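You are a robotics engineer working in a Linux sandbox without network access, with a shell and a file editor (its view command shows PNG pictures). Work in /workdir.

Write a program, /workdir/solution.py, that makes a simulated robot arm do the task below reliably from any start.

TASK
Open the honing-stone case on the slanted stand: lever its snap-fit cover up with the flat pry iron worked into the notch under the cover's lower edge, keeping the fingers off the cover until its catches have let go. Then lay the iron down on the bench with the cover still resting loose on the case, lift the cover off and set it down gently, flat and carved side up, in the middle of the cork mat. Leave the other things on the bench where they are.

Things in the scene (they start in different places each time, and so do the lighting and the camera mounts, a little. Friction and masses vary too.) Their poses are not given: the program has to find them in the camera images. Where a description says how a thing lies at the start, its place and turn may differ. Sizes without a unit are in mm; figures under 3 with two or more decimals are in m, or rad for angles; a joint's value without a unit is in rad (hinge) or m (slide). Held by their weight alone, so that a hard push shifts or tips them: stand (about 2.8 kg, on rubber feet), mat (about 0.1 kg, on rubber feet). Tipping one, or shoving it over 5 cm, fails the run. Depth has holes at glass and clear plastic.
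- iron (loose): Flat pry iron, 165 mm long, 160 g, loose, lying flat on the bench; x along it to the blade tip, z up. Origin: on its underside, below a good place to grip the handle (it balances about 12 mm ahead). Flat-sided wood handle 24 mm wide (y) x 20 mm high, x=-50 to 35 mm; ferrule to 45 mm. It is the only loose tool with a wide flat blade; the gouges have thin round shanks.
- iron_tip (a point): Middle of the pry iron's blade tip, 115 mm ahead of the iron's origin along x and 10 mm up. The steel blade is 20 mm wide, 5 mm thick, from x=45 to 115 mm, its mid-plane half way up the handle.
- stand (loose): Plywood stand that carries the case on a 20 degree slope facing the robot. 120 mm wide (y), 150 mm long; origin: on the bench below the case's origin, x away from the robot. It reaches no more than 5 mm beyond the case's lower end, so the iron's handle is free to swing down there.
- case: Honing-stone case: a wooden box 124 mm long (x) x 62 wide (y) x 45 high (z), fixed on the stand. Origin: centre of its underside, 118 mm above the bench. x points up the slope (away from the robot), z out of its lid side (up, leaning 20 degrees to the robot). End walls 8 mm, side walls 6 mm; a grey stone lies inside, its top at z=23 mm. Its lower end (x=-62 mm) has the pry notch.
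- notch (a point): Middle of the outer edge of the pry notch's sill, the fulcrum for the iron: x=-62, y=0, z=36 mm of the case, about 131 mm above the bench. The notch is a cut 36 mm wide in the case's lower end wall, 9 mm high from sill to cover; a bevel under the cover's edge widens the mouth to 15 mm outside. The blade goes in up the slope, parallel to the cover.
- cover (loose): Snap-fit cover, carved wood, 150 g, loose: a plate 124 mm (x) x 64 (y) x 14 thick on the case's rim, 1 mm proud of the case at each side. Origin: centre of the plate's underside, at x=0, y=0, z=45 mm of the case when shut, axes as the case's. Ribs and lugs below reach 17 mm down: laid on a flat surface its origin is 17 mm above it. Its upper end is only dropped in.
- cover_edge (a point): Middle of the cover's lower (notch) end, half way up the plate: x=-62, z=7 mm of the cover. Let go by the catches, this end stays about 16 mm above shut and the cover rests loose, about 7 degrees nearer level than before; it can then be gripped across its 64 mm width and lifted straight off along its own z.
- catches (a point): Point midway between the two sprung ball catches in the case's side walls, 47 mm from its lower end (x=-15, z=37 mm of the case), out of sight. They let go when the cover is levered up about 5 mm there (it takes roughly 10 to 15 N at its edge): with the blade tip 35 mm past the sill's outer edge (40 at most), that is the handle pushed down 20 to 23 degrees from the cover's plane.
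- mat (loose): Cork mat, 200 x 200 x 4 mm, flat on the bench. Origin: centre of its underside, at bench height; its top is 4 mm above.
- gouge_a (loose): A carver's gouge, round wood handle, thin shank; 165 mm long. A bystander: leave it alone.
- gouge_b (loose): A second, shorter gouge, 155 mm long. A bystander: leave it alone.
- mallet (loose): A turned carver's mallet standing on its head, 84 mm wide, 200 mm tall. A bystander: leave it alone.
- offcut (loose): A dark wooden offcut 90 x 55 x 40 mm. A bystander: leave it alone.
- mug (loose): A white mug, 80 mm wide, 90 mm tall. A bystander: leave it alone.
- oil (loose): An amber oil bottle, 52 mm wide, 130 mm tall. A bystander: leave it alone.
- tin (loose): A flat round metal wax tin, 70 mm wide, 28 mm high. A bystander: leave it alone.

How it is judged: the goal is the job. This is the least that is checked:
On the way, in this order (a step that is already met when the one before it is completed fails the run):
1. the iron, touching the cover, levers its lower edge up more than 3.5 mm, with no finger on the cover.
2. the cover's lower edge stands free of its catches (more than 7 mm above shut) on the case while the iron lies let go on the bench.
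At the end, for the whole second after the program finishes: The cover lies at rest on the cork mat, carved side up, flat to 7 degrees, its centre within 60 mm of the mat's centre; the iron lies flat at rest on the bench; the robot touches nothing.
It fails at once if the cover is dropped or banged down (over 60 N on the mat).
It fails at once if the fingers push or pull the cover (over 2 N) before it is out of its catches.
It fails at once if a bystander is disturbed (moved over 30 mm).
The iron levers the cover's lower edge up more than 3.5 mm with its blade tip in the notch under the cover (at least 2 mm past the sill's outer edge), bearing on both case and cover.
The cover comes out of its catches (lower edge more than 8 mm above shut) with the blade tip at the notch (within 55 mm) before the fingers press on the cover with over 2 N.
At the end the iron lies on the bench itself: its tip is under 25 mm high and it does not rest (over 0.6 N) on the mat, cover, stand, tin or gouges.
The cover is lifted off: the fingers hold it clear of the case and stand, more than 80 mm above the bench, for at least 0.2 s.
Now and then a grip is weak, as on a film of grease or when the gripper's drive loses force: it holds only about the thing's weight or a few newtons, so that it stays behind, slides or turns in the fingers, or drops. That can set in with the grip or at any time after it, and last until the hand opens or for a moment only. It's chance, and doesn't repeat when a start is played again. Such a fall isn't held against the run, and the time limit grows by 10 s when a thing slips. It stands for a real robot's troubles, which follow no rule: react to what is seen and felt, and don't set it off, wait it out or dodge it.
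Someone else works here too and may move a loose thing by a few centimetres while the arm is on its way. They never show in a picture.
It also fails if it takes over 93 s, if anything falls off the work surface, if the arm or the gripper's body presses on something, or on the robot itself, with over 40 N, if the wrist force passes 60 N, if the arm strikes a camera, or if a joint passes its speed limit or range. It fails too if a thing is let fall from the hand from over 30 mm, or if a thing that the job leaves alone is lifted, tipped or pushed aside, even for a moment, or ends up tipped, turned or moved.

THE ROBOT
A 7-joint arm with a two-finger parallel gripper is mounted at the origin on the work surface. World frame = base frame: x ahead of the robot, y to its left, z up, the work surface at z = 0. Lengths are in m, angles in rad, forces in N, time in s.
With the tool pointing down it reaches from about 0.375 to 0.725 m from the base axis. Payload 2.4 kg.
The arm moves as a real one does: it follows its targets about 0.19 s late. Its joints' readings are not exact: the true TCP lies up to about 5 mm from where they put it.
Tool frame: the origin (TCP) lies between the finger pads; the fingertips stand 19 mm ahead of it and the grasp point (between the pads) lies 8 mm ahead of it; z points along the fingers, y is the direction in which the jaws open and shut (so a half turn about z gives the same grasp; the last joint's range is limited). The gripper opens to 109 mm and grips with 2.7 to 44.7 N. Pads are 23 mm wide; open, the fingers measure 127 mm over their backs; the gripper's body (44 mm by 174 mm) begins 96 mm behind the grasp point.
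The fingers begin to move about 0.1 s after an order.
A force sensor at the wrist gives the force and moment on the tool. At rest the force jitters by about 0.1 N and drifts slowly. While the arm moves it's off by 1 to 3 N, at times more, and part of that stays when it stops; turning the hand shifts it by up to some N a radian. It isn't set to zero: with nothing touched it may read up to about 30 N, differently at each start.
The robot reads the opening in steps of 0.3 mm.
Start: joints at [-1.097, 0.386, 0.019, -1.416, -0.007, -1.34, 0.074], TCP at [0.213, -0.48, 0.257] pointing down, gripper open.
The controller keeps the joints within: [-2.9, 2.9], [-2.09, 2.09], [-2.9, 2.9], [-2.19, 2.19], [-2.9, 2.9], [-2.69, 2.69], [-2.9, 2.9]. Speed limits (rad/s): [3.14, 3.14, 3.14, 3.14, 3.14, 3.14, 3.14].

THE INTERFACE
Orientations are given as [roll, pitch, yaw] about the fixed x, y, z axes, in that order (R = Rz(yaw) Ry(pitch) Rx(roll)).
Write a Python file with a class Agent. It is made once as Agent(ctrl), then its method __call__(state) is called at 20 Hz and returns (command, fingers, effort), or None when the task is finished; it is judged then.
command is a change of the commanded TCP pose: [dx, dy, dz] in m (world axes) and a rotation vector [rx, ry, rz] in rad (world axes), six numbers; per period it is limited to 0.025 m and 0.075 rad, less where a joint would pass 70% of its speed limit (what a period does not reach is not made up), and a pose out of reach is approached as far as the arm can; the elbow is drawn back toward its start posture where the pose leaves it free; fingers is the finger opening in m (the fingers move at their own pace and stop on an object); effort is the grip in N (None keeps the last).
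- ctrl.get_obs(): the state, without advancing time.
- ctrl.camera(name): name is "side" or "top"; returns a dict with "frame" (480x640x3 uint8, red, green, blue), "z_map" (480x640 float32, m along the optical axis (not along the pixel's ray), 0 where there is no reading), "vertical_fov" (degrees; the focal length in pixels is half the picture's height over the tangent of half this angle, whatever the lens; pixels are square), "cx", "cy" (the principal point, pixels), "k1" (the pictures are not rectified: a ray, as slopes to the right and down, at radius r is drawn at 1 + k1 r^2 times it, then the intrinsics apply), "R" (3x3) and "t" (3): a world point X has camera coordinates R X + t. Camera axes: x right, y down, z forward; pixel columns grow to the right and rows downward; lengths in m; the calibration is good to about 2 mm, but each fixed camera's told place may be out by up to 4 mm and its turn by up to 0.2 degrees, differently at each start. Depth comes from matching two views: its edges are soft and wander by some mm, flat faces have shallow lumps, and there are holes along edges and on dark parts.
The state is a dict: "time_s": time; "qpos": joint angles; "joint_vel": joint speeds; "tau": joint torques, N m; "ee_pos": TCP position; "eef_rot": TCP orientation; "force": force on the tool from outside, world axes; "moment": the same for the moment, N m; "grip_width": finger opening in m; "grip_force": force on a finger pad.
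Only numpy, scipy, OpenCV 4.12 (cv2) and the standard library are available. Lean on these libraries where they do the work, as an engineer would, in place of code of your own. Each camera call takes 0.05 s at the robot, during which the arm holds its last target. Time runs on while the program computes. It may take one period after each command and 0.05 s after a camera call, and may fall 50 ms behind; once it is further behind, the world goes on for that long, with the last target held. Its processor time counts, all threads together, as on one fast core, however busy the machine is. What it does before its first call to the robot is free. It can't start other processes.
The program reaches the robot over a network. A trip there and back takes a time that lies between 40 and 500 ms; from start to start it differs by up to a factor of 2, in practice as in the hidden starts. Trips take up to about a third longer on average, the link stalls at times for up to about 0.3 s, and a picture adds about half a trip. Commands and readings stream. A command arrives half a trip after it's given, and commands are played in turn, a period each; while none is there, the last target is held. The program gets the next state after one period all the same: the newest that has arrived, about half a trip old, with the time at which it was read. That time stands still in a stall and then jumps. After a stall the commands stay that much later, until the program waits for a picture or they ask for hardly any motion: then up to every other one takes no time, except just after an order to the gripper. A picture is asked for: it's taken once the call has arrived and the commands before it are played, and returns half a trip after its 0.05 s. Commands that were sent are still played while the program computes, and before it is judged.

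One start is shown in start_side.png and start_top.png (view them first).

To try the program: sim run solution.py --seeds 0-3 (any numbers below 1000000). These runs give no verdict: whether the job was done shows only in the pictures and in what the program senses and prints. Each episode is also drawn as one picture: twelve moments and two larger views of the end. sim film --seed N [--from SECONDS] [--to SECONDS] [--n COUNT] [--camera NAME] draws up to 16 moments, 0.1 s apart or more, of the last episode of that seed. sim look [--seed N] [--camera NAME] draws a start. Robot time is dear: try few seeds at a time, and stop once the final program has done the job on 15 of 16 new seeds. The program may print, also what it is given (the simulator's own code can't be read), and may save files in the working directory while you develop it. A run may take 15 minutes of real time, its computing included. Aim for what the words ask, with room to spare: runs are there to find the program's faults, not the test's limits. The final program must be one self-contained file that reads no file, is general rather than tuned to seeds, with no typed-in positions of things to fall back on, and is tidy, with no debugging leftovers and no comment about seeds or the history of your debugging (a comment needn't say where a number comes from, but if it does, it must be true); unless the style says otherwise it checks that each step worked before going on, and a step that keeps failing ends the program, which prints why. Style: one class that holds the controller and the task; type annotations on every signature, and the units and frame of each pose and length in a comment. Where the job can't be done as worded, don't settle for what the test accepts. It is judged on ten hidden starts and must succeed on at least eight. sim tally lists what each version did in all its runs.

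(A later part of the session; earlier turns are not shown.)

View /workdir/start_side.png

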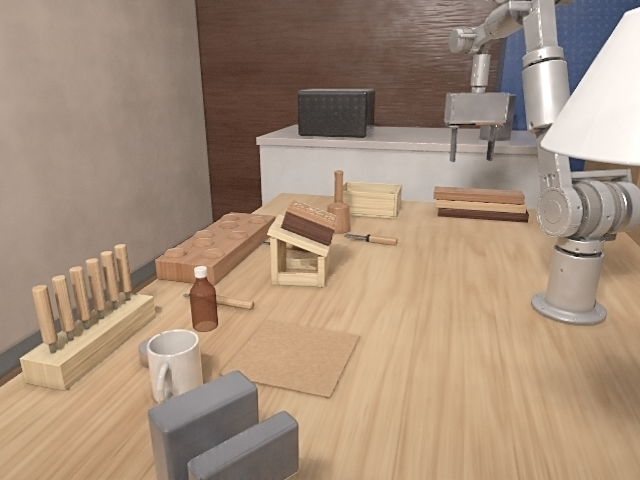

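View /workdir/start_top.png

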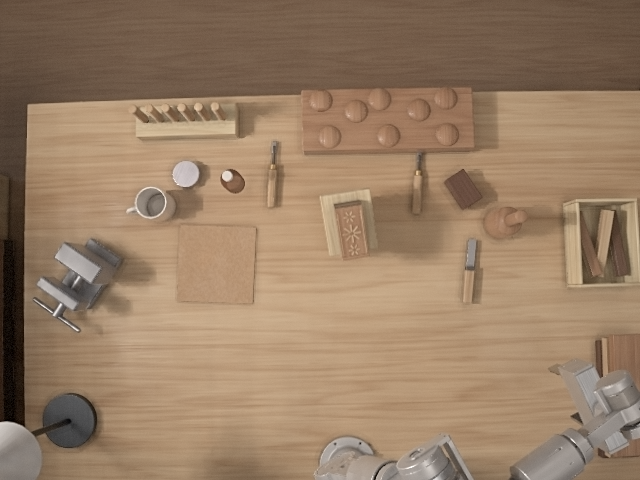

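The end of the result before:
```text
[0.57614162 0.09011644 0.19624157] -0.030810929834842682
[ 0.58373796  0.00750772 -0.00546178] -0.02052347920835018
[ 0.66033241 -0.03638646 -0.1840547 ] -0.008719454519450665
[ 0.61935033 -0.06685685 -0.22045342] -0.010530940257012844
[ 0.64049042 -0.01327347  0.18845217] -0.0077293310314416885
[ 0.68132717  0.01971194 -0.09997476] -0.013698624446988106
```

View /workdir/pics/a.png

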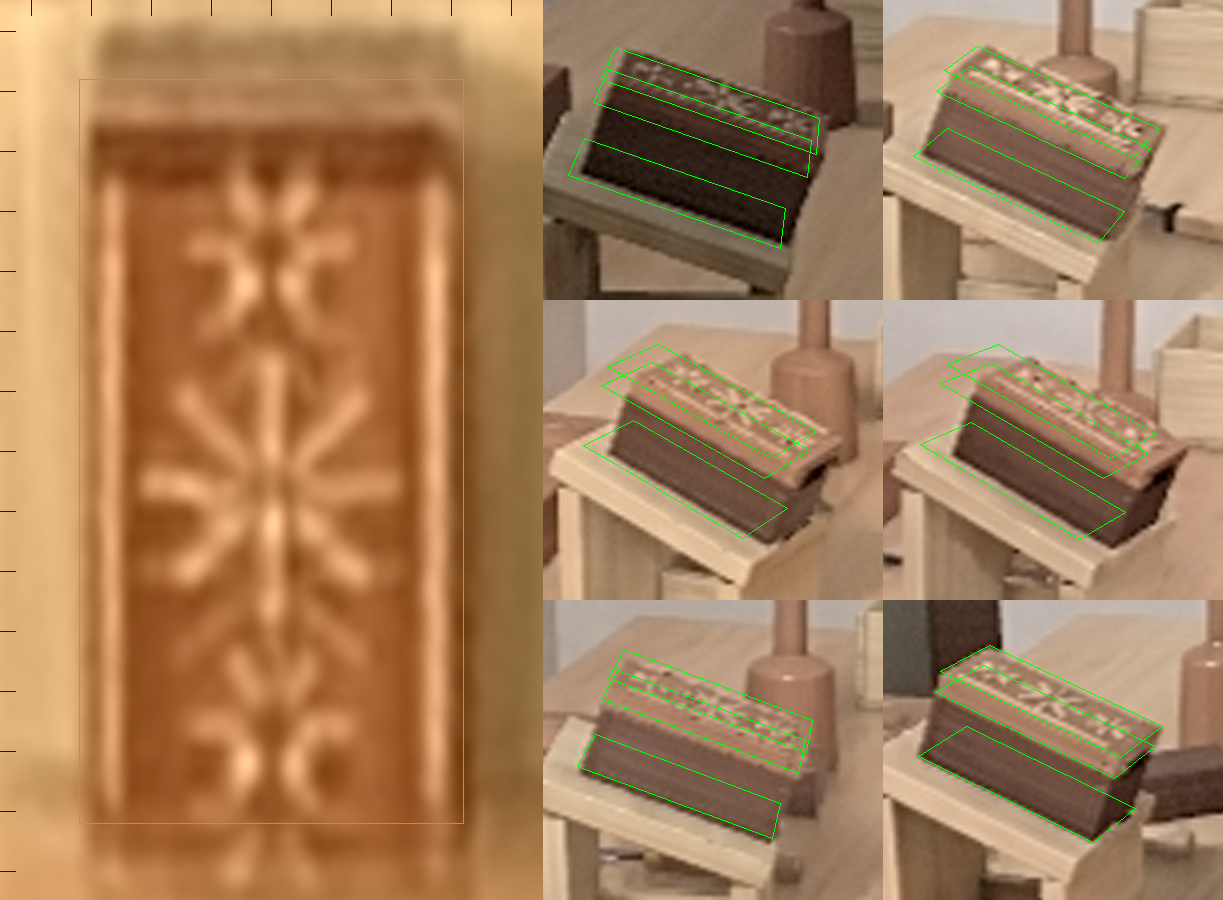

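```bash
cd /workdir; cat > solution.py <<'E'
"""Pry the cover off the honing-stone case with the iron and set it down on the cork mat.

Units are m, rad, N and s throughout. A pose is a 4x4 matrix that takes a thing's own frame
(as the task describes it) to the world frame, unless its comment names another frame.

Things are found by matching drawn patterns in camera pictures rectified onto the plane that
the pattern lies in. The blade is then measured against the case in the same pictures, so
that the errors of the cameras and of the arm cancel, and the wrist force finds the sill.
"""
from collections.abc import Callable, Generator, Sequence
from typing import Any

import cv2
import numpy as np
from scipy.spatial.transform import Rotation

Array = np.ndarray
View = dict[str, Any]  # a camera picture, its calibration and the channels derived from it
Step = Generator[None, None, Any]  # yields once per control period
# Channel name, extent (x0, x1, y0, y1) in m of the pattern's plane, brightness at (x, y).
Pattern = tuple[str, tuple[float, float, float, float], Callable[[Array, Array], Array]]

PERIOD = 0.05  # s
ATTEMPTS = 4  # tries of one step before the program gives up

# Arm. Lengths in m.
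SHOULDER = np.array([0.0, 0.0, 0.226])  # world frame
WRIST_BEHIND = 0.320  # from the TCP back along tool z to the wrist
WRIST_RANGE = (0.40, 0.80)  # distances from shoulder to wrist that the elbow allows
GRASP_AHEAD = 0.008  # from the TCP along tool z to the grasp point
FINGERTIP_AHEAD = 0.019  # from the TCP along tool z to the fingertips
PAD_HALF = 0.0115  # half a pad's width, along tool x
FULL_GRIP = 44.0  # N
COVER_GRIP = 30.0  # N

# Iron. Lengths in m, iron frame.
HANDLE_WIDTH = 0.024
IRON_OPENING = 0.064  # finger opening around the handle
BALANCE_X = 0.012
TIP = np.array([0.115, 0.0, 0.010])
BLADE_HALF = 0.0025  # half the blade's thickness

# Case and cover. Lengths in m, case frame unless noted.
SLOPE = np.radians(20.0)
CASE_HEIGHT = 0.118  # world z of the case's origin
SILL = np.array([-0.062, 0.0, 0.036])
RIM_Z = 0.045
HALF_LENGTH = 0.062
COVER_WIDTH = 0.064
COVER_OPENING = 0.100  # finger opening around the cover
PLATE = 0.014  # cover frame, z of the carved face
LUGS = 0.017  # cover frame, reach of the lugs below the origin
MAT_TOP = 0.004  # world z

# Prying. Lengths in m from the sill's outer edge, along the case's axes.
STANDOFF = 0.012  # tip before the notch, while it is measured
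ENTRY_GAP = 0.0028  # blade's underside above the sill, going in
DEPTH = 0.036  # tip past the edge, while levering
LEVER_ANGLE = np.radians(26.0)  # handle down from the cover's plane
LOOSE_ANGLE = np.radians(4.5)  # a cover tilted more than this on the case is out of its catches

# Obstacle map. Lengths in m, world frame, centred on the arm's base.
MAP_HALF = 0.9
MAP_CELL = 0.005
TALLEST = 0.215  # anything higher within reach is the arm itself
FLAT = 0.012  # anything lower is depth noise
MARGIN = 0.012  # clearance kept from obstacles


def make_pose(position: Sequence[float] | Array = (0.0, 0.0, 0.0), yaw: float = 0.0,
              rise: float = 0.0, roll: float = 0.0) -> Array:
    """Pose at a position (m) whose x axis heads along yaw and points up by rise (rad)."""
    pose = np.eye(4)
    pose[:3, :3] = Rotation.from_euler("xyz", [roll, -rise, yaw]).as_matrix()
    pose[:3, 3] = position
    return pose


def shifted(pose: Array, offset: Sequence[float] | Array) -> Array:
    """The pose moved by an offset (m) along the axes of the frame it is given in."""
    return make_pose(offset) @ pose


def transform(pose: Array, points: Sequence[float] | Array) -> Array:
    """Points (m) of the pose's own frame, in the frame that the pose is given in."""
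    return np.asarray(points) @ pose[:3, :3].T + pose[:3, 3]


def yaw_of(pose: Array) -> float:
    """Heading (rad) of the pose's x axis."""
    return float(np.arctan2(pose[1, 0], pose[0, 0]))


def rise_of(pose: Array) -> float:
    """Angle (rad) of the pose's x axis above level."""
    return float(np.arcsin(np.clip(pose[2, 0], -1.0, 1.0)))


def difference(start: Array, end: Array) -> Array:
    """Shift (m) and rotation vector (rad) from one pose to another, world axes."""
    turn = Rotation.from_matrix(end[:3, :3] @ start[:3, :3].T).as_rotvec()
    return np.concatenate([end[:3, 3] - start[:3, 3], turn])


def advanced(pose: Array, change: Array) -> Array:
    """The pose after a shift (m) and a rotation vector (rad) about its origin, world axes."""
    result = shifted(pose, change[:3])
    result[:3, :3] = Rotation.from_rotvec(change[3:]).as_matrix() @ pose[:3, :3]
    return result


def grasp_pose(point: Sequence[float], lean: float) -> Array:
    """TCP pose in a thing's frame: grasp point at point (m), hand leaning (rad) toward +x."""
    return make_pose(point, rise=-lean, roll=np.pi) @ make_pose((0.0, 0.0, -GRASP_AHEAD))


def box_points(low: Sequence[float], high: Sequence[float]) -> Array:
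    """Points that fill a box between two corners (m), at most 15 mm apart."""
    axes = [np.linspace(a, b, int(np.ceil((b - a) / 0.015)) + 1) for a, b in zip(low, high)]
    return np.stack(np.meshgrid(*axes), axis=-1).reshape(-1, 3)


def inside(distance: Array, blur: float = 0.003) -> Array:
    """1 where the signed distance (m) is negative, 0 where positive, with a soft edge."""
    return np.clip(0.5 - distance / blur, 0.0, 1.0)


def draw_carving(x: Array, y: Array) -> Array:
    """Pale lines of the cover's top, two borders and three rosettes; m, cover frame."""
    distance = np.hypot(np.maximum(np.abs(x) - 0.051, 0.0), np.abs(y) - 0.0267)
    for centre, petals, length in ((0.0, 8, 0.020), (0.040, 6, 0.012), (-0.040, 6, 0.012)):
        for angle in np.arange(petals) * 2.0 * np.pi / petals:
            dx, dy = np.sin(angle), np.cos(angle)
            along = np.clip((x - centre) * dx + y * dy, 0.005, length)
            distance = np.minimum(distance, np.hypot(x - centre - along * dx, y - along * dy))
    return inside(distance - 0.0016)


def draw_blade_top(x: Array, y: Array) -> Array:
    """The steel blade from above; m from its tip, along the iron's x and y."""
    return inside(np.maximum(np.abs(x + 0.036) - 0.036, np.abs(y) - 0.010), 0.005)


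def draw_blade_side(x: Array, z: Array) -> Array:
    """The blade's outline from the side and a little above; m from its tip, iron's x and z."""
    return inside(np.maximum(x, np.abs(z) - 0.0055), 0.005)


def draw_case_side(x: Array, z: Array) -> Array:
    """The dark side wall of the case against the pale stand; m, case frame."""
    return 1.0 - inside(np.maximum(x - HALF_LENGTH, -z))


def draw_cover_side(x: Array, z: Array) -> Array:
    """The cover's side above the darker case; m from its upper end, cover's x and z."""
    return inside(-z)


def draw_mat(x: Array, y: Array) -> Array:
    """The cork square; m, mat frame."""
    return inside(np.maximum(np.abs(x), np.abs(y)) - 0.100, 0.006)


CARVING: Pattern = ("lines", (-0.057, 0.057, -0.030, 0.030), draw_carving)
WHOLE_BLADE: Pattern = ("steel", (-0.095, 0.015, -0.022, 0.022), draw_blade_top)
BLADE_ROOT: Pattern = ("steel", (-0.095, -0.045, -0.022, 0.022), draw_blade_top)
BLADE_END: Pattern = ("steel", (-0.045, 0.010, -0.020, 0.020), draw_blade_top)
BLADE_SIDE: Pattern = ("steel", (-0.060, 0.008, -0.013, 0.013), draw_blade_side)
CASE_SIDE: Pattern = ("light", (-0.050, 0.070, -0.007, 0.016), draw_case_side)
COVER_SIDE: Pattern = ("light", (-0.115, -0.010, -0.006, 0.009), draw_cover_side)
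MAT: Pattern = ("cork", (-0.120, 0.120, -0.120, 0.120), draw_mat)

UPRIGHT = make_pose(roll=np.pi / 2.0)  # turns a pattern's x-y plane into a thing's x-z plane
# Room taken by the gripper's body and the wrist (tool frame) and by each carried thing
# (its own frame), in m.
HAND_POINTS = np.vstack([box_points((-0.022, -0.087, -0.150), (0.022, 0.087, -0.088)),
                         box_points((-0.030, -0.030, -0.240), (0.030, 0.030, -0.160))])
IRON_POINTS = box_points((-0.050, -0.012, 0.0), (0.115, 0.012, 0.0))
COVER_POINTS = box_points((-0.062, -0.032, -LUGS), (0.062, 0.032, -LUGS))


class Agent:
    """Holds the controller and runs the task as a generator, one step per control period."""

    def __init__(self, ctrl: Any) -> None:
        self.ctrl = ctrl
        self.task = self._run()
        self.state: dict[str, Any] = {}
        self.stale = 0  # periods for which no new state has arrived
        self.sent: Array | None = None  # TCP pose that the commands so far add up to
        self.target = np.eye(4)  # TCP pose to command next
        self.opening = 0.109  # m
        self.effort = FULL_GRIP
        self.slopes: dict[str, Array] = {}  # each pixel's ray, camera frame, z = 1
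        cells = round(2.0 * MAP_HALF / MAP_CELL)
        self.heights = np.zeros((cells, cells), np.float32)  # obstacle map, m above the bench
        # Poses in the world as the top camera sees it.
        self.case = np.eye(4)
        self.cover = np.eye(4)
        self.mat = np.eye(4)
        self.iron: Array | None = None  # None once it is no longer where it was seen
        self.arm_offset = np.zeros(3)  # m, world: the arm's reading less the top camera's
        self.side_offset = np.zeros(3)  # m, world: the side camera's less the top camera's
        self.load: str | None = None  # "iron" or "cover", while one is held
        self.held = np.eye(4)  # pose of the load in the tool frame
        self.held_as_gripped = np.eye(4)  # the same, at the moment of the grip
        self.grip_trusted = True
        self.in_notch = False
        self.cover_loose = False

    def __call__(self, state: dict[str, Any]) -> tuple[Array, float, float] | None:
        self.stale = self.stale + 1 if state["time_s"] == self.state.get("time_s") else 0
        self.state = state
        if self.sent is None:
            self.sent = self.target = self._tcp()
        try:
            next(self.task)
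        except StopIteration:
            return None
        except RuntimeError as problem:
            self._say(f"giving up: {problem}")
            return None
        command = difference(self.sent, self.target)
        self.sent = self.target
        return command, self.opening, self.effort

    def _say(self, text: str) -> None:
        print(f"{self.state['time_s']:5.1f} s  {text}")

    # ------------------------------------------------------------------ the task

    def _run(self) -> Step:
        yield from self._retry("surveying the bench", self._survey)
        yield from self._retry("prying the cover loose", self._pry_cover)
        yield from self._retry("laying the iron down", self._stow_iron)
        yield from self._retry("moving the cover to the mat", self._move_cover)
        self._say("done")

    def _retry(self, name: str, step: Callable[[], Step]) -> Step:
        """Run a step until it works. Each step starts from whatever the last try left."""
        for _ in range(ATTEMPTS):
            self._say(name)
            try:
                yield from step()
                return
            except RuntimeError as problem:
                reason = str(problem)
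                self._say(f"setback: {reason}")
            yield from self._wait(0.4)
        raise RuntimeError(f"{name} failed {ATTEMPTS} times, last because {reason}")

    def _survey(self) -> Step:
        yield
        top = self._look("top")
        self._find_case(top)
        self.mat = self._find_mat(top, None)
        self.iron = self._find_iron(top)

    def _pry_cover(self) -> Step:
        if self.in_notch:
            yield from self._withdraw()
        if self.cover_loose:
            return
        if self.load and not self.grip_trusted:
            yield from self._lay_iron_down()
        if not self.load:
            yield from self._fetch_iron()
        self.grip_trusted = False
        yield from self._line_up()
        yield from self._insert()
        yield from self._lever()
        yield from self._withdraw()

    def _stow_iron(self) -> Step:
        """Lay the iron down, then see that it lies flat and clear of the mat and the stand."""
        if not self.load:
            yield from self._search_iron()
            if self._iron_lies_clear():
                return
            yield from self._fetch_iron()
        yield from self._lay_iron_down()
        yield from self._stand_back()
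        self.iron = self._find_iron(self._look("top"))
        if not self._iron_lies_clear():
            raise RuntimeError("the iron does not lie clear on the bench")

    def _move_cover(self) -> Step:
        if not self.load:
            yield from self._fetch_cover()
        yield from self._set_cover_down()
        yield from self._check_cover()

    # ------------------------------------------------------------------ the iron

    def _search_iron(self) -> Step:
        """Find the iron wherever it is, with the empty hand out of the top camera's way."""
        self.opening = IRON_OPENING
        yield from self._stand_back()
        top = self._look("top")
        self._find_case(top)
        self.iron = self._find_iron(top)

    def _iron_lies_clear(self) -> bool:
        points = transform(self.iron, IRON_POINTS)
        on_mat = np.abs(transform(np.linalg.inv(self.mat), points)[:, :2]).max(axis=1) < 0.105
        return bool(points[:, 2].max() < FLAT and not on_mat.any()
                    and self._height_near(points).max() < 0.030)

    def _prying_lean(self) -> float:
        """Least lean (rad) of the hand toward the blade that keeps levering within reach."""
        iron = self._iron_at_notch(DEPTH, 0.0, LEVER_ANGLE)
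        for lean in np.radians(np.arange(20.0, 40.0, 2.0)):
            if self._reachable(iron @ self._iron_grasp(BALANCE_X, lean)):
                return float(lean)
        raise RuntimeError("the notch is out of reach")

    @staticmethod
    def _iron_grasp(x: float, lean: float) -> Array:
        """TCP pose, iron frame, at x (m) along the handle, fingertips level with its underside."""
        drop = (FINGERTIP_AHEAD - GRASP_AHEAD) * np.cos(lean) + PAD_HALF * abs(np.sin(lean))
        return grasp_pose((x, 0.0, drop), lean)

    def _choose_iron_grasp(self) -> tuple[Array, bool]:
        """A grasp (TCP pose, iron frame) with room for the hand, and whether it can pry."""
        lean = self._prying_lean()
        for option in (lean, 0.0, -0.25, -0.5):
            for x in (BALANCE_X, 0.0, -0.012):
                grasp = self._iron_grasp(x, option)
                tool = self.iron @ grasp
                if self._reachable(tool) and self._has_room(tool, floor=0.030):
                    return grasp, option == lean
        raise RuntimeError("there is no room to grip the iron")

    def _fetch_iron(self) -> Step:
        """Get the iron in a prying grasp, moving it first if it lies too close to something."""
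        if self.iron is None:
            yield from self._search_iron()
        if self.iron[2, 3] > 0.05:
            yield from self._take_iron_from_notch()
        elif not (yield from self._pick_iron()):
            yield from self._lay_iron_down()
            if not (yield from self._pick_iron()):
                raise RuntimeError("there is no room for a prying grasp")

    def _pick_iron(self) -> Step:
        """Pick the iron off the bench. Returns whether the grasp is one that can pry."""
        self.opening = IRON_OPENING
        seen, self.iron = self.iron, None
        lookout = shifted(make_pose(seen[:3, 3], yaw_of(seen), roll=np.pi), (-0.05, 0.0, 0.085))
        if self._reachable(lookout) and self._has_room(lookout):
            yield from self._travel(lookout)
            seen = self._find_iron(self._look("top"), near=seen)
        self.iron = seen
        grasp, can_pry = self._choose_iron_grasp()
        self.iron = None
        tool = seen @ grasp
        yield from self._travel(shifted(tool, (0.0, 0.0, 0.035)))
        yield from self._move([shifted(tool, (0.0, 0.0, 0.008))], speed=0.05, limit=6.0)
        if not (yield from self._probe(np.array([0.0, 0.0, -1.0]), 0.018, 0.010, 2.5)):
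            raise RuntimeError("the fingers did not feel the bench")
        bench = self._tcp()[2, 3] - tool[2, 3]
        yield from self._move([shifted(tool, (0.0, 0.0, bench + 0.0015))], settle=False)
        yield from self._grip("iron", HANDLE_WIDTH, FULL_GRIP)
        self.arm_offset[2] = np.clip(bench, -0.005, 0.005)
        self._note_held(shifted(seen, (0.0, 0.0, bench)))
        yield from self._move([shifted(self.target, (0.0, 0.0, 0.045))], speed=0.12, settle=False)
        return can_pry

    def _take_iron_from_notch(self) -> Step:
        """Grip the iron where it was left hanging in the notch, and draw it out."""
        iron, self.iron = shifted(self.iron, self.arm_offset), None
        tool = iron @ self._iron_grasp(BALANCE_X, self._prying_lean())
        yield from self._travel(tool @ make_pose((0.0, 0.0, -0.05)))
        yield from self._move([tool], speed=0.05, limit=6.0)
        yield from self._grip("iron", HANDLE_WIDTH, FULL_GRIP)
        self._note_held(iron)
        self.in_notch = True
        yield from self._withdraw()

    def _lay_iron_down(self) -> Step:
        """Put the iron on the nearest free bench, where it can be gripped for prying again."""
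        place = self._free_place()
        tool = self._tool_for(shifted(place, (0.0, 0.0, self.arm_offset[2])))
        yield from self._travel(shifted(tool, (0.0, 0.0, 0.030)))
        yield from self._lower_onto(tool, 0.007, 0.012)
        yield from self._release(IRON_OPENING)
        self.iron = place
        yield from self._move([shifted(self.target, (0.0, 0.0, 0.06))], settle=False)

    def _free_place(self) -> Array:
        """Pose for the iron on the bench, clear of the mat and of everything standing there."""
        x, y = np.meshgrid(np.arange(0.30, 0.60, 0.02), np.arange(-0.40, 0.41, 0.02))
        spots = np.column_stack([x.ravel(), y.ravel(), np.zeros(x.size)])
        spots = spots[np.argsort(np.linalg.norm(spots - self._tcp()[:3, 3], axis=1))]
        regrasp = self._iron_grasp(BALANCE_X, self._prying_lean())
        around = box_points((-0.075, -0.045, 0.0), (0.140, 0.045, 0.0))
        to_mat = np.linalg.inv(self.mat)
        for spot in spots:
            place = make_pose(spot, np.arctan2(spot[1], spot[0]))
            points = transform(place, around)
            if (self._height_near(points).max() < FLAT
                    and np.abs(transform(to_mat, points)[:, :2]).max(axis=1).min() > 0.120
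                    and all(self._reachable(tool) and self._has_room(tool)
                            for tool in (self._tool_for(place), place @ regrasp))):
                return place
        raise RuntimeError("there is no free place for the iron")

    # ------------------------------------------------------------------ prying

    def _iron_at_notch(self, depth: float, gap: float, angle: float) -> Array:
        """Iron pose as the arm reads it: tip depth (m) past the sill's edge along the blade,
        blade gap (m) above that edge, handle down by angle (rad) from the case's plane."""
        edge = shifted(self.case, self.arm_offset) @ make_pose(SILL, rise=angle)
        return edge @ make_pose(np.array([depth, 0.0, gap + BLADE_HALF]) - TIP)

    def _line_up(self) -> Step:
        """Bring the tip before the notch, measured against the case by both cameras."""
        upright = max(0.0, np.radians(5.0) - SLOPE + self._lean())
        for _ in range(3):
            expected = self.case
            yield from self._travel(self._tool_for(self._iron_at_notch(-0.040, 0.0, upright)))
            top = self._look("top")
            self._find_case(top)
            if np.linalg.norm(difference(expected, self.case)[:3]) < 0.020:
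                break
        self._align_side_camera(self._look("side"))
        self._measure_blade_sideways(top)
        entry = self._iron_at_notch(-STANDOFF - 0.008, ENTRY_GAP, 0.0)
        for _ in range(3):
            yield from self._move([self._tool_for(entry)], speed=0.08, limit=8.0)
            moved = self._measure_blade_upright(self._look("side"))
            entry = self._iron_at_notch(-STANDOFF, ENTRY_GAP, 0.0)
            if moved < 0.0015:
                return
        raise RuntimeError("the iron keeps shifting in the fingers")

    def _lean(self) -> float:
        """Lean (rad) of the hand toward the blade of the iron it holds."""
        return float(np.arctan2(-self.held[2, 0], self.held[0, 0]))

    def _insert(self) -> Step:
        """Slide the blade in, giving way to the sill and the bevel, and rest it on the sill."""
        start = self._tool_for(self._iron_at_notch(-0.004, ENTRY_GAP, 0.0))
        yield from self._move([start], speed=0.03, limit=6.0)
        self.in_notch = True
        zero = yield from self._mean_force()
        depth, gap = -0.004, ENTRY_GAP
        while depth < DEPTH:
            along, _, normal = (self.state["force"] - zero) @ self.case[:3, :3]
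            if along < -6.0:
                raise RuntimeError("the blade is blocked on its way into the notch")
            if self.stale < 2:
                rubbing = max(abs(normal), -along) > 1.5
                speed = 0.007 if depth < 0.008 or rubbing else 0.018
                depth = min(DEPTH, depth + speed * PERIOD)
                gap += 0.0005 * PERIOD * (normal - np.clip(normal, -0.7, 0.7))
            self.target = self._tool_for(self._iron_at_notch(depth, gap, 0.0))
            yield from self._tick()
        yield from self._wait(0.3)

    def _lever(self) -> Step:
        """Swing the handle down about the sill's edge, keeping the blade bearing on it."""
        gap = self._blade_gap()
        zero = yield from self._mean_force()
        angle, peak, lowest = 0.0, 0.0, gap - 0.012
        while angle < LEVER_ANGLE:
            iron = self._iron_at_notch(DEPTH, gap, angle)
            force = self.state["force"] - zero
            bearing = force @ iron[:3, 2]
            peak = max(peak, bearing)
            if np.linalg.norm(force) > 30.0:
                raise RuntimeError("levering takes too much force")
            if gap < lowest:
                raise RuntimeError("the blade does not bear on the sill")
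            if self.stale < 2:
                gap += PERIOD * (0.0008 * min(bearing - 4.0, 0.0) + 0.0003 * max(bearing - 14.0, 0.0))
                if peak > 2.0:
                    angle += np.radians(8.0) * PERIOD
            self.target = self._tool_for(iron)
            yield from self._tick()
        yield from self._wait(0.4)
        self.cover_loose = self._cover_tilt(self._look("side")) > LOOSE_ANGLE
        if not self.cover_loose:
            raise RuntimeError(f"the catches held against {peak:.0f} N on the handle")

    def _blade_gap(self) -> float:
        """Commanded height (m) of the blade's underside over the sill's edge, iron frame."""
        edge = transform(shifted(self.case, self.arm_offset), SILL)
        return float(TIP[2] - BLADE_HALF - transform(np.linalg.inv(self.target @ self.held), edge)[2])

    def _withdraw(self) -> Step:
        """Swing the handle back up and draw the blade out of the notch."""
        angle = rise_of(self.target @ self.held) - SLOPE
        edge = transform(shifted(self.case, self.arm_offset), SILL)
        depth = TIP[0] - transform(np.linalg.inv(self.target @ self.held), edge)[0]
        final = min(angle, np.radians(10.0 if self.cover_loose else 2.0))
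        gap = self._blade_gap()
        raised = gap + 0.001
        swing = [self._tool_for(self._iron_at_notch(depth, g, a))
                 for a, g in zip(np.linspace(angle, final, 5), np.linspace(gap, raised, 5))]
        out = self._tool_for(self._iron_at_notch(-0.030, raised, final))
        yield from self._move(swing + [out], speed=0.05, turn_rate=0.35, limit=25.0)
        self.in_notch = False

    # ------------------------------------------------------------------ the cover

    def _fetch_cover(self) -> Step:
        self.opening = COVER_OPENING
        yield from self._stand_back()
        cover = shifted(self._find_cover(), self.arm_offset)
        tool = cover @ grasp_pose((0.0, 0.0, 0.009), 0.0)
        above = tool @ make_pose((0.0, 0.0, -0.045))
        if not (self._reachable(tool) and self._has_room(above)):
            raise RuntimeError("there is no room to grip the cover")
        yield from self._travel(above)
        if cover[2, 3] > CASE_HEIGHT:
            before = self.side_offset
            self._align_side_camera(self._look("side"))
            if np.linalg.norm(self.side_offset - before) > 0.005:
                raise RuntimeError("the stand has been moved")
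        yield from self._move([tool], speed=0.04, limit=5.0)
        yield from self._grip("cover", COVER_WIDTH, COVER_GRIP)
        self._note_held(cover)
        lift = [self.target @ make_pose((0.0, 0.0, -height)) for height in (0.025, 0.060)]
        yield from self._move(lift[:1], speed=0.04, limit=15.0, settle=False)
        yield from self._move(lift[1:], speed=0.10, settle=False)

    def _cover_on_mat(self) -> Array:
        """TCP pose that puts the held cover flat in the middle of the mat."""
        centre = np.array([*self.mat[:2, 3], MAT_TOP + LUGS]) + self.arm_offset
        for turn in (0.0, 0.5, -0.5, 1.0, -1.0, 1.5):
            tool = self._tool_for(make_pose(centre, np.arctan2(centre[1], centre[0]) + turn))
            if self._has_room(shifted(tool, (0.0, 0.0, 0.015)), floor=0.040):
                return tool
        raise RuntimeError("there is no room for the hand over the mat")

    def _set_cover_down(self) -> Step:
        for _ in range(3):
            yield from self._travel(shifted(self._cover_on_mat(), (0.0, 0.0, 0.035)))
            expected, self.mat = self.mat, self._find_mat(self._look("top"), self.mat)
            if np.linalg.norm(difference(expected, self.mat)[:2]) < 0.010:
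                self.mat = expected
                break
        yield from self._lower_onto(self._cover_on_mat(), 0.007, 0.006)
        yield from self._release(COVER_OPENING - 0.010)
        yield from self._move([shifted(self.target, (0.0, 0.0, 0.05))], settle=False)

    def _check_cover(self) -> Step:
        yield from self._stand_back()
        cover = self._find_cover()
        self.mat = self._find_mat(self._look("top"), self.mat)
        distance = np.linalg.norm(difference(self.mat, cover)[:2])
        if distance > 0.040 or cover[2, 3] > MAT_TOP + LUGS + 0.012:
            raise RuntimeError("the cover does not lie in the middle of the mat")
        self._say(f"the cover lies {1000.0 * distance:.0f} mm from the middle of the mat")

    # ------------------------------------------------------------------ motion

    def _tcp(self) -> Array:
        """TCP pose as the arm reads it."""
        roll, pitch, yaw = self.state["eef_rot"]
        return make_pose(self.state["ee_pos"], yaw, -pitch, roll)

    def _tool_for(self, pose: Array) -> Array:
        """TCP pose that puts the load at the given pose."""
        return pose @ np.linalg.inv(self.held)

    def _note_held(self, pose: Array) -> None:
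        """Record where the load, now at the given pose, sits; the jaws centre and align it."""
        local = np.linalg.inv(self._tcp()) @ pose
        lean = np.arctan2(-local[2, 0], local[0, 0])
        self.held = make_pose((local[0, 3], 0.0, local[2, 3]), rise=-lean, roll=np.pi)
        self.held_as_gripped = self.held

    def _tick(self) -> Step:
        """Let one period pass, and notice if the load has left the fingers."""
        yield
        width = {"iron": HANDLE_WIDTH, "cover": COVER_WIDTH}.get(self.load, 0.0)
        if self.state["grip_width"] < width - 0.012 and self.load:
            load, self.load, self.in_notch = self.load, None, False
            self.opening = IRON_OPENING if load == "iron" else COVER_OPENING
            raise RuntimeError(f"the {load} slipped out of the fingers")

    def _wait(self, seconds: float) -> Step:
        until = self.state["time_s"] + seconds
        while self.state["time_s"] < until:
            yield

    def _mean_force(self) -> Step:
        """Returns the wrist force (N, world axes), averaged over a few periods."""
        samples = []
        for _ in range(4):
            samples.append(self.state["force"])
            yield from self._tick()
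        return np.mean(samples, axis=0)

    def _settle(self) -> Step:
        """Wait for the arm to stop, then count further commands from where it stands."""
        start = self.state["time_s"]
        then, pose = start, self._tcp()
        while self.state["time_s"] < start + 2.5:
            yield from self._tick()
            elapsed = self.state["time_s"] - then
            if elapsed > 0.09:
                rate = np.abs(difference(pose, self._tcp())) / elapsed
                then, pose = self.state["time_s"], self._tcp()
                if then > start + 0.45 and rate[:3].max() < 0.003 and rate[3:].max() < 0.015:
                    break
        self.sent = self.target = self._tcp()

    def _move(self, poses: list[Array], speed: float = 0.30, turn_rate: float = 0.9,
              limit: float = 15.0, settle: bool = True) -> Step:
        """Move the TCP through poses at speed (m/s) and turn_rate (rad/s), corners rounded.
        Backs off and fails if the wrist force changes by more than limit (N)."""
        start, zero = self.target, self.state["force"]
        knots = np.array([difference(start, pose) for pose in [start, *poses]])
        legs = np.diff(knots, axis=0)
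        spans = np.maximum(np.linalg.norm(legs[:, :3], axis=1) / speed,
                           np.linalg.norm(legs[:, 3:], axis=1) / turn_rate)
        times = np.concatenate([[0.0], np.cumsum(spans + 1e-3)])
        window = np.hanning(10 if speed > 0.1 else 6)[1:-1]
        pad = (len(window) - 1) * PERIOD
        clock = np.arange(PERIOD - pad, times[-1] + pad + PERIOD, PERIOD)
        path = np.column_stack([np.convolve(np.interp(clock, times, column), window, "valid")
                                for column in knots.T]) / window.sum()
        for change in path:
            while self.stale > 2 and speed <= 0.05:
                yield from self._tick()
            self.target = advanced(start, change)
            yield from self._tick()
            if np.linalg.norm(self.state["force"] - zero) > limit:
                yield from self._back_off()
                raise RuntimeError("the hand met something on its way")
        if settle:
            yield from self._settle()

    def _back_off(self) -> Step:
        """Take back the commands that the arm has not yet followed, to ease a contact."""
        contact = self._tcp()
        while True:
            change = difference(self.target, contact)
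            excess = max(np.linalg.norm(change[:3]) / 0.020, np.linalg.norm(change[3:]) / 0.06)
            self.target = advanced(self.target, change / max(1.0, excess))
            yield from self._tick()
            if excess <= 1.0:
                return

    def _probe(self, direction: Array, distance: float, speed: float, force: float) -> Step:
        """Creep along a world direction for up to distance (m) at speed (m/s).
        Returns whether something pushed back with force (N)."""
        zero, start = self.state["force"], self.target
        travelled = 0.0
        while travelled < distance + 0.4 * speed:
            if self.stale < 2:
                travelled += speed * PERIOD
            self.target = shifted(start, direction * travelled)
            yield from self._tick()
            if (zero - self.state["force"]) @ direction > force:
                yield from self._back_off()
                return True
        return False

    def _lower_onto(self, tool: Array, clearance: float, speed: float) -> Step:
        """Lower the load until it rests, expected at the TCP pose tool; the last clearance (m)
        is covered at speed (m/s). A load that has turned in the fingers is pressed level."""
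        down = np.array([0.0, 0.0, -1.0])
        zero = self.state["force"]
        try:
            yield from self._move([shifted(tool, -down * clearance)], speed=0.035, limit=3.0)
        except RuntimeError:
            if not self.load:
                raise
        while True:
            height = self._tcp()[2, 3] - tool[2, 3]
            pressed = self.state["force"][2] - zero[2]
            wanted = 3.0 if height < clearance + 0.002 else 10.0
            if pressed > wanted:
                break
            if height < -0.015:
                raise RuntimeError(f"the {self.load} did not touch down")
            if self.stale < 2:
                self.target = shifted(self.target, down * speed * PERIOD)
            yield from self._tick()
        yield from self._back_off()

    def _grip(self, load: str, width: float, effort: float) -> Step:
        """Close the fingers on a thing of the given width (m) with effort (N)."""
        opening, self.opening, self.effort = self.opening, 0.0, effort
        yield from self._wait(0.4)
        previous = np.inf
        while previous - self.state["grip_width"] > 0.0005:
            previous = self.state["grip_width"]
            yield from self._wait(0.2)
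        if abs(self.state["grip_width"] - width) > 0.003:
            found = 1000.0 * self.state["grip_width"]
            yield from self._release(opening)
            raise RuntimeError(f"the fingers closed to {found:.0f} mm, which is not the {load}")
        self.load, self.grip_trusted = load, True

    def _release(self, opening: float) -> Step:
        """Open the fingers to opening (m)."""
        self.load, self.opening = None, opening
        until = self.state["time_s"] + 2.0
        while self.state["grip_width"] < opening - 0.010 and self.state["time_s"] < until:
            yield

    def _travel(self, goal: Array) -> Step:
        """Move the TCP to a pose: up, across and down, as low as the obstacles allow."""
        start = self.target
        for height in np.arange(max(start[2, 3], goal[2, 3]), TALLEST + 0.10, 0.02):
            first, last = (shifted(p, (0.0, 0.0, height - p[2, 3])) for p in (start, goal))
            leg = difference(first, last)
            if all(self._has_room(shifted(advanced(first, leg * part), (0.0, 0.0, -0.01)))
                   for part in np.linspace(0.05, 0.95, 19)):
                break
        yield from self._move([first, last, goal], speed=0.25 if self.load else 0.35)

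    def _stand_back(self) -> Step:
        """Draw the empty hand up and toward the base, so that the top camera sees the work."""
        bearing = np.clip(np.arctan2(self.target[1, 3], self.target[0, 3]), -0.7, 0.7)
        position = (0.30 * np.cos(bearing), 0.30 * np.sin(bearing), 0.26)
        goal = make_pose(position, bearing, rise=-0.1, roll=np.pi)
        if np.linalg.norm(difference(self.target, goal)) > 0.05:
            rise = shifted(self.target, (0.0, 0.0, 0.06))
            yield from self._move([rise, goal] if rise[2, 3] < 0.30 else [goal], speed=0.35)

    # ------------------------------------------------------------------ room and reach

    @staticmethod
    def _reachable(tool: Array) -> bool:
        """Whether the elbow allows a TCP pose."""
        wrist = transform(tool, (0.0, 0.0, -WRIST_BEHIND))
        return bool(WRIST_RANGE[0] < np.linalg.norm(wrist - SHOULDER) < WRIST_RANGE[1])

    def _height_near(self, points: Array) -> Array:
        """Height (m) of the tallest obstacle within the margin of each world point."""
        index = np.clip((points[:, :2] + MAP_HALF) / MAP_CELL, 0, len(self.heights) - 1)
        return self.heights[index[:, 0].astype(int), index[:, 1].astype(int)]

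    def _has_room(self, tool: Array, floor: float = FLAT) -> bool:
        """Whether hand and load, at a TCP pose, clear all obstacles taller than floor (m)."""
        half = 0.009 + 0.5 * max(self.opening, IRON_OPENING)
        parts = [HAND_POINTS,
                 box_points((-PAD_HALF, -half, -0.08), (PAD_HALF, half, FINGERTIP_AHEAD))]
        if self.load:
            parts.append(transform(self.held, IRON_POINTS if self.load == "iron" else COVER_POINTS))
        points = transform(tool, np.vstack(parts))
        heights = self._height_near(points)
        return bool(np.all((heights < floor) | (points[:, 2] > heights + 0.5 * MARGIN)))

    # ------------------------------------------------------------------ seeing

    def _look(self, name: str) -> View:
        """Take a picture and derive its channels. The top camera also updates the map."""
        view = dict(self.ctrl.camera(name))
        view["focal"] = 0.5 * len(view["frame"]) / np.tan(0.5 * np.radians(view["vertical_fov"]))
        red, green, blue = cv2.split(cv2.log(view["frame"].astype(np.float32) + 4.0))
        view["light"] = cv2.cvtColor(view["frame"], cv2.COLOR_RGB2GRAY).astype(np.float32)
        warmth = red - blue
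        wood = np.median(warmth[len(warmth) // 2::4, ::4])
        view["steel"] = np.clip((wood - warmth - 0.08) / 0.30, 0.0, 1.0)
        view["lines"] = green - cv2.GaussianBlur(green, (0, 0), 2.0)
        if name == "top":
            view["points"] = self._world_points(name, view)
            view["height"] = np.nan_to_num(view["points"][..., 2], nan=TALLEST)
            bench = (np.abs(view["height"]) < FLAT) & (view["steel"] < 0.3)
            cork = red - green - 0.15 * green
            view["cork"] = np.clip(cork - np.median(cork[bench][::16]), -0.05, 0.08)
            view["cork"][~bench] = 0.02
            self._map_obstacles(view)
        return view

    def _world_points(self, name: str, view: View) -> Array:
        """Each pixel's point (m, world frame, bench at z = 0); NaN where there is no depth."""
        if name not in self.slopes:
            rows, columns = np.indices(view["z_map"].shape)
            pixels = np.dstack([columns, rows]).reshape(-1, 1, 2).astype(np.float32)
            rays = cv2.undistortPoints(pixels, *self._lens(view)).reshape(*rows.shape, 2)
            self.slopes[name] = np.dstack([rays, np.ones(rows.shape, np.float32)])
        depth = cv2.medianBlur(view["z_map"], 5)
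        depth[depth == 0.0] = np.nan
        to_world = np.column_stack([view["R"].T, -view["R"].T @ view["t"]])
        points = cv2.transform(self.slopes[name] * depth[..., None], to_world)
        heights = points[::4, ::4, 2]
        points[..., 2] -= np.median(heights[np.abs(heights) < 0.02])
        return points

    @staticmethod
    def _lens(view: View) -> tuple[Array, Array]:
        """OpenCV's camera matrix and distortion coefficients."""
        matrix = np.array([[view["focal"], 0.0, view["cx"]], [0.0, view["focal"], view["cy"]],
                           [0.0, 0.0, 1.0]])
        return matrix, np.array([view["k1"], 0.0, 0.0, 0.0])

    def _map_obstacles(self, top: View) -> None:
        """Enter what the top camera sees into the obstacle map; what the arm hides is kept."""
        points = top["points"]
        hand = transform(np.linalg.inv(self._tcp()), points[::2, ::2])
        near_hand = np.linalg.norm(hand - np.clip(hand, (0, 0, -0.3), 0.0), axis=-1) < 0.125
        arm = (points[::2, ::2, 2] > TALLEST) | (near_hand & (points[::2, ::2, 2] > FLAT))
        arm = cv2.resize(cv2.dilate(arm.astype(np.uint8), np.ones((7, 7))), points.shape[1::-1])
        points = points[(arm == 0) & (points[..., 2] > FLAT)]
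        points = points[(np.abs(points[:, :2]).max(axis=1) < MAP_HALF - MAP_CELL)
                        & (np.hypot(points[:, 0], points[:, 1]) > 0.2)]
        index = ((points[:, :2] + MAP_HALF) / MAP_CELL).astype(int)
        heights = np.zeros_like(self.heights)
        np.maximum.at(heights, (index[:, 0], index[:, 1]), points[:, 2])
        size = 2 * round(MARGIN / MAP_CELL) + 1
        disc = cv2.getStructuringElement(cv2.MORPH_ELLIPSE, (size, size))
        self.heights = np.maximum(self.heights, cv2.dilate(heights, disc))

    def _rectify(self, view: View, channel: str, plane: Array, count: int, cell: float) -> Array:
        """A channel resampled on a pose's x-y plane, count cells (m) each way from its origin."""
        matrix, distortion = self._lens(view)
        to_camera = view["R"] @ plane[:3, [0, 1, 3]] + np.outer(view["t"], (0.0, 0.0, 1.0))
        grid = np.array([[1.0 / cell, 0.0, count], [0.0, 1.0 / cell, count], [0.0, 0.0, 1.0]])
        maps = cv2.initUndistortRectifyMap(matrix, distortion, np.linalg.inv(to_camera), grid,
                                           (2 * count + 1, 2 * count + 1), cv2.CV_32FC1)
        return cv2.remap(view[channel], *maps, cv2.INTER_LINEAR, borderMode=cv2.BORDER_REPLICATE)

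    def _match(self, view: View, pattern: Pattern, plane: Array, reach: float, turn: float,
               cell: float, level: float | None = None) -> tuple[Array, float]:
        """Slide a pattern up to reach (m) and turn it up to turn (rad) in a pose's x-y plane,
        in steps of cell (m). With level, only places that are within it (m) of the plane's
        height count. Returns the best pose and its correlation."""
        channel, extent, draw = pattern
        x0, x1, y0, y1 = np.round(np.array(extent) / cell).astype(int)
        template = draw(*np.meshgrid(np.arange(x0, x1 + 1) * cell, np.arange(y0, y1 + 1) * cell))
        slack = round(reach / cell)
        radius = np.hypot(max(-x0, x1), max(-y0, y1))
        count = int(1.42 * slack + radius) + 2
        image = self._rectify(view, channel, plane, count, cell)
        if level is not None:
            heights = self._rectify(view, "height", plane, count, cell)
            allowed = (np.abs(heights - plane[2, 3]) < level).astype(np.float32)
        size = (x1 - x0 + 1 + 2 * slack, y1 - y0 + 1 + 2 * slack)
        flags = cv2.INTER_LINEAR | cv2.WARP_INVERSE_MAP
        best, best_score = plane, -1.0
        for angle in np.linspace(-turn, turn, 2 * int(np.ceil(turn * radius / 2.0)) + 1):
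            spin = make_pose(yaw=angle)[:2, :2]
            warp = np.column_stack([spin, count + spin @ (x0 - slack, y0 - slack)])
            scores = cv2.matchTemplate(cv2.warpAffine(image, warp, size, flags=flags),
                                       template.astype(np.float32), cv2.TM_CCOEFF_NORMED)
            if level is not None:
                warp[:, 2] += spin @ (0.5 * (x1 - x0), 0.5 * (y1 - y0))
                scores *= cv2.warpAffine(allowed, warp, scores.shape[::-1], flags=flags)
            _, score, _, place = cv2.minMaxLoc(scores)
            if score > best_score:
                shift = spin @ (np.array(place) - slack) * cell
                best, best_score = plane @ make_pose((*shift, 0.0), angle), score
        return best, best_score

    @staticmethod
    def _at_height(view: View, point: Array, height: float) -> Array:
        """The world point at a height (m) on the camera's ray through a world point (m)."""
        camera = -view["R"].T @ view["t"]
        return camera + (point - camera) * (height - camera[2]) / (point[2] - camera[2])

    def _find_case(self, top: View) -> None:
        """Locate the case by its cover's carving, first roughly as the widest high thing."""
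        face = make_pose((0.0, 0.0, RIM_Z + PLATE))
        height = (make_pose((0.0, 0.0, CASE_HEIGHT), rise=SLOPE) @ face)[2, 3]
        points = top["points"]
        high = (np.abs(points[..., 2] - height) < 0.04) & (points[..., 0] > 0.3)
        high &= np.hypot(points[..., 0], points[..., 1]) < 0.8
        depth_inside = cv2.distanceTransform(high.astype(np.uint8), cv2.DIST_L2, 3)
        if depth_inside.max() < 5.0:
            raise RuntimeError("the case is not in sight")
        centre = points[np.unravel_index(depth_inside.argmax(), high.shape)]
        plane = make_pose((*centre[:2], height), rise=SLOPE)
        for reach, turn, cell in ((0.08, 0.6, 0.002), (0.005, 0.06, 0.001), (0.002, 0.02, 0.0004)):
            found, score = self._match(top, CARVING, plane, reach, turn, cell)
            yaw = np.arctan2(-found[0, 1], found[1, 1])
            plane = make_pose(self._at_height(top, found[:3, 3], height), yaw, SLOPE)
        if score < 0.35:
            raise RuntimeError("the cover's carving is not in sight")
        self.case = plane @ np.linalg.inv(face)

    def _side_plane(self, side: View, pose: Array, x: float, half_width: float) -> Array:
        """Upright plane at x (m) on that side of a thing which faces the side camera."""
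        camera = transform(np.linalg.inv(pose), -side["R"].T @ side["t"])
        return pose @ make_pose((x, np.copysign(half_width, camera[1]), 0.0)) @ UPRIGHT

    def _align_side_camera(self, side: View) -> None:
        """Measure how far from the top camera's case the side camera sees it."""
        nominal = self._side_plane(side, self.case, 0.0, 0.031)
        plane, _ = self._match(side, CASE_SIDE, nominal, 0.020, 0.0, 0.001)
        plane, score = self._match(side, CASE_SIDE, plane, 0.002, 0.0, 0.0003)
        if score < 0.6:
            raise RuntimeError("the side camera does not see the case where it should be")
        self.side_offset = plane[:3, 3] - nominal[:3, 3]

    def _cover_tilt(self, side: View) -> float:
        """Angle (rad) by which the cover's lower end stands up from the case."""
        shut = shifted(self.case, self.side_offset) @ make_pose((0.0, 0.0, RIM_Z))
        hinge = self._side_plane(side, shut, HALF_LENGTH, 0.5 * COVER_WIDTH)
        found, score = self._match(side, COVER_SIDE, hinge @ make_pose(yaw=-0.08), 0.002, 0.12, 0.0005)
        if score < 0.4:
            raise RuntimeError("the side camera does not see the cover on the case")
        return SLOPE - rise_of(found)

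    def _find_cover(self) -> Array:
        """Pose of the cover, carved side up, lying loose on the case or anywhere on the bench."""
        top = self._look("top")
        face = make_pose((0.0, 0.0, PLATE))
        loose = (self.case @ make_pose((HALF_LENGTH, 0.0, RIM_Z), rise=-np.radians(7.4))
                 @ make_pose((-HALF_LENGTH, 0.0, 0.0)) @ face)
        lying = make_pose((0.0, 0.0, 0.5 * MAT_TOP + LUGS + PLATE))
        places = ((loose, 0.06, 0.4), (shifted(lying, self.mat[:3, 3]), 0.10, np.pi / 2.0),
                  (shifted(lying, (0.5, 0.0, 0.0)), 0.45, np.pi / 2.0))
        for plane, reach, turn in places:
            found, _ = self._match(top, CARVING, plane, reach, turn, 0.002, level=0.03)
            found, score = self._match(top, CARVING, found, 0.004, 0.05, 0.0006)
            if score > 0.4:
                break
        else:
            raise RuntimeError("the cover's carved side is not in sight")
        if plane is loose:
            found[:3, 3] = self._at_height(top, found[:3, 3], loose[2, 3])
            found = make_pose(found[:3, 3], np.arctan2(-found[0, 1], found[1, 1]), rise_of(loose))
            self.case = found @ np.linalg.inv(loose) @ self.case
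            self._align_side_camera(self._look("side"))
        return found @ np.linalg.inv(face)

    def _find_mat(self, top: View, near: Array | None) -> Array:
        """Pose of the mat, anywhere within reach or close to a pose it had before."""
        if near is None:
            found, score = self._match(top, MAT, make_pose((0.45, 0.0, 0.0)), 0.5, np.pi / 4.0,
                                       0.005, level=FLAT)
        else:
            found, score = self._match(top, MAT, near, 0.07, 0.4, 0.004)
        if score > 0.4:
            return found
        if near is None:
            raise RuntimeError("the mat is not in sight")
        return near

    def _find_iron(self, top: View, near: Array | None = None) -> Array:
        """Pose of the iron: on the bench (close to near, if given) or hanging in the notch."""
        tip = make_pose(TIP)
        if near is None:
            plane, reach, turn = make_pose((0.45, 0.0, TIP[2])), 0.5, np.pi / 2.0
        else:
            plane, reach, turn = near @ tip, 0.08, 0.6
        found, _ = self._match(top, WHOLE_BLADE, plane, reach, turn, 0.004, level=0.025)
        found, score = self._match(top, WHOLE_BLADE, found, 0.006, 0.08, 0.001)
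        if score > 0.75:
            ends = [pose @ np.linalg.inv(tip)
                    for pose in (found, found @ make_pose((-0.072, 0.0, 0.0), np.pi))]
            # The handle is at the end where something stands up from the bench.
            return max(ends, key=lambda pose: np.minimum(
                self._rectify(top, "height", pose, 15, 0.002)[12:19], 0.02).mean())
        hanging = shifted(self._iron_at_notch(DEPTH, 0.0, np.radians(7.0)), -self.arm_offset)
        found, score = self._match(top, BLADE_ROOT, hanging @ tip, 0.015, 0.25, 0.001)
        if score > 0.75 and near is None:
            return found @ np.linalg.inv(tip)
        raise RuntimeError("the iron is not in sight")

    def _measure_blade_sideways(self, top: View) -> None:
        """Correct the arm's offset across the blade by where the top camera sees the tip."""
        expected = shifted(self._tcp() @ self.held, -self.arm_offset) @ make_pose(TIP)
        found, _ = self._match(top, BLADE_END, expected, 0.030, 0.0, 0.001)
        found, score = self._match(top, BLADE_END, found, 0.002, 0.0, 0.0004)
        if score < 0.6:
            raise RuntimeError("the blade is not where the hand should hold it")
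        across = expected[:3, 1]
        self.arm_offset += across * (across @ (expected[:3, 3] - found[:3, 3]))

    def _measure_blade_upright(self, side: View) -> float:
        """Correct the iron's pose in the hand by where the side camera sees the blade.
        Returns how far (m) the tip was from where it was expected."""
        to_side = self.side_offset - self.arm_offset
        tip = make_pose(TIP) @ UPRIGHT
        expected = shifted(self._tcp() @ self.held, to_side) @ tip
        found, _ = self._match(side, BLADE_SIDE, expected, 0.025, 0.3, 0.001)
        found, score = self._match(side, BLADE_SIDE, found, 0.002, 0.03, 0.0003)
        if score < 0.6:
            raise RuntimeError("the side camera does not see the blade")
        self.held = np.linalg.inv(self._tcp()) @ shifted(found, -to_side) @ np.linalg.inv(tip)
        slip = difference(self.held_as_gripped, self.held)
        if np.linalg.norm(slip[:3]) > 0.018 or np.linalg.norm(slip[3:]) > np.radians(7.0):
            raise RuntimeError("the iron has slipped in the fingers")
        return float(np.linalg.norm(found[:3, 3] - expected[:3, 3]))
E
cat > off.py <<'E'
import solution as S, numpy as np, cv2, time, sys
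from u import D,proj,cm
np.set_printoptions(precision=4,suppress=True,linewidth=200)
class C:
    def __init__(s,d): s.d=d
    def camera(s,n): return s.d[n][0]
names={id(v):k for k,v in vars(S).items() if isinstance(v,tuple)}
class A(S.Agent):
    def _match(s,v,p,*a,**k):
        r=super()._match(v,p,*a,**k); print(' %s %.2f'%(names[id(p)],r[1]),end=''); return r
def draw(im,c,pose,x0,x1,h,z):
    q=proj(c,S.transform(pose,np.array([[x0,h,z],[x1,h,z],[x1,-h,z],[x0,-h,z]])))*2+.5
    cv2.polylines(im,[(q*16).astype('i4')],True,(0,255,0),1,cv2.LINE_AA,4)
if __name__=='__main__':
  out=[]
  for d in D:
    a=A(C(d));a.state=d['st'];t=time.process_time()
    for _ in a._survey():pass
    print(' cpu',time.process_time()-t)
    side=a._look('side');a._align_side_camera(side);tl=a._cover_tilt(side)
    g,ok=a._choose_iron_grasp()
    print('\n',a.case[:3,3],S.yaw_of(a.case),a.iron[:3,3],S.yaw_of(a.iron),a.mat[:3,3],'side',a.side_offset,np.degrees(tl),'lean',np.degrees(a._prying_lean()),ok,g[:3,3])
    c=d['top'][0];im=cv2.resize(c['frame'][...,::-1],None,fx=2,fy=2,interpolation=cv2.INTER_CUBIC)
    draw(im,c,a.case,-.062,.062,.032,.059);draw(im,c,a.iron,-.05,.115,.012,.01);draw(im,c,a.mat,-.1,.1,.1,0)
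    out.append(im[320:740,300:1060])
  cv2.imwrite('pics/a.png',np.vstack([np.hstack(out[i:i+2]) for i in range(0,len(out)-1,2)]))
  cv2.imwrite('pics/b.png',cv2.resize(cm(a.heights[::-1,::-1],0,.2),None,fx=2,fy=2))
E
python3 off.py
```

View /workdir/pics/a.png

```text
 CARVING 0.75 CARVING 0.81 CARVING 0.81 MAT 0.94 WHOLE_BLADE 1.00 WHOLE_BLADE 0.00 BLADE_ROOT 0.00
Traceback (most recent call last):
  File "/workdir/off.py", line 18, in <module>
    for _ in a._survey():pass
             ~~~~~~~~~^^
  File "/workdir/solution.py", line 257, in _survey
    self.iron = self._find_iron(top)
                ~~~~~~~~~~~~~~~^^^^^
  File "/workdir/solution.py", line 957, in _find_iron
    raise RuntimeError("the iron is not in sight")
RuntimeError: the iron is not in sight
```

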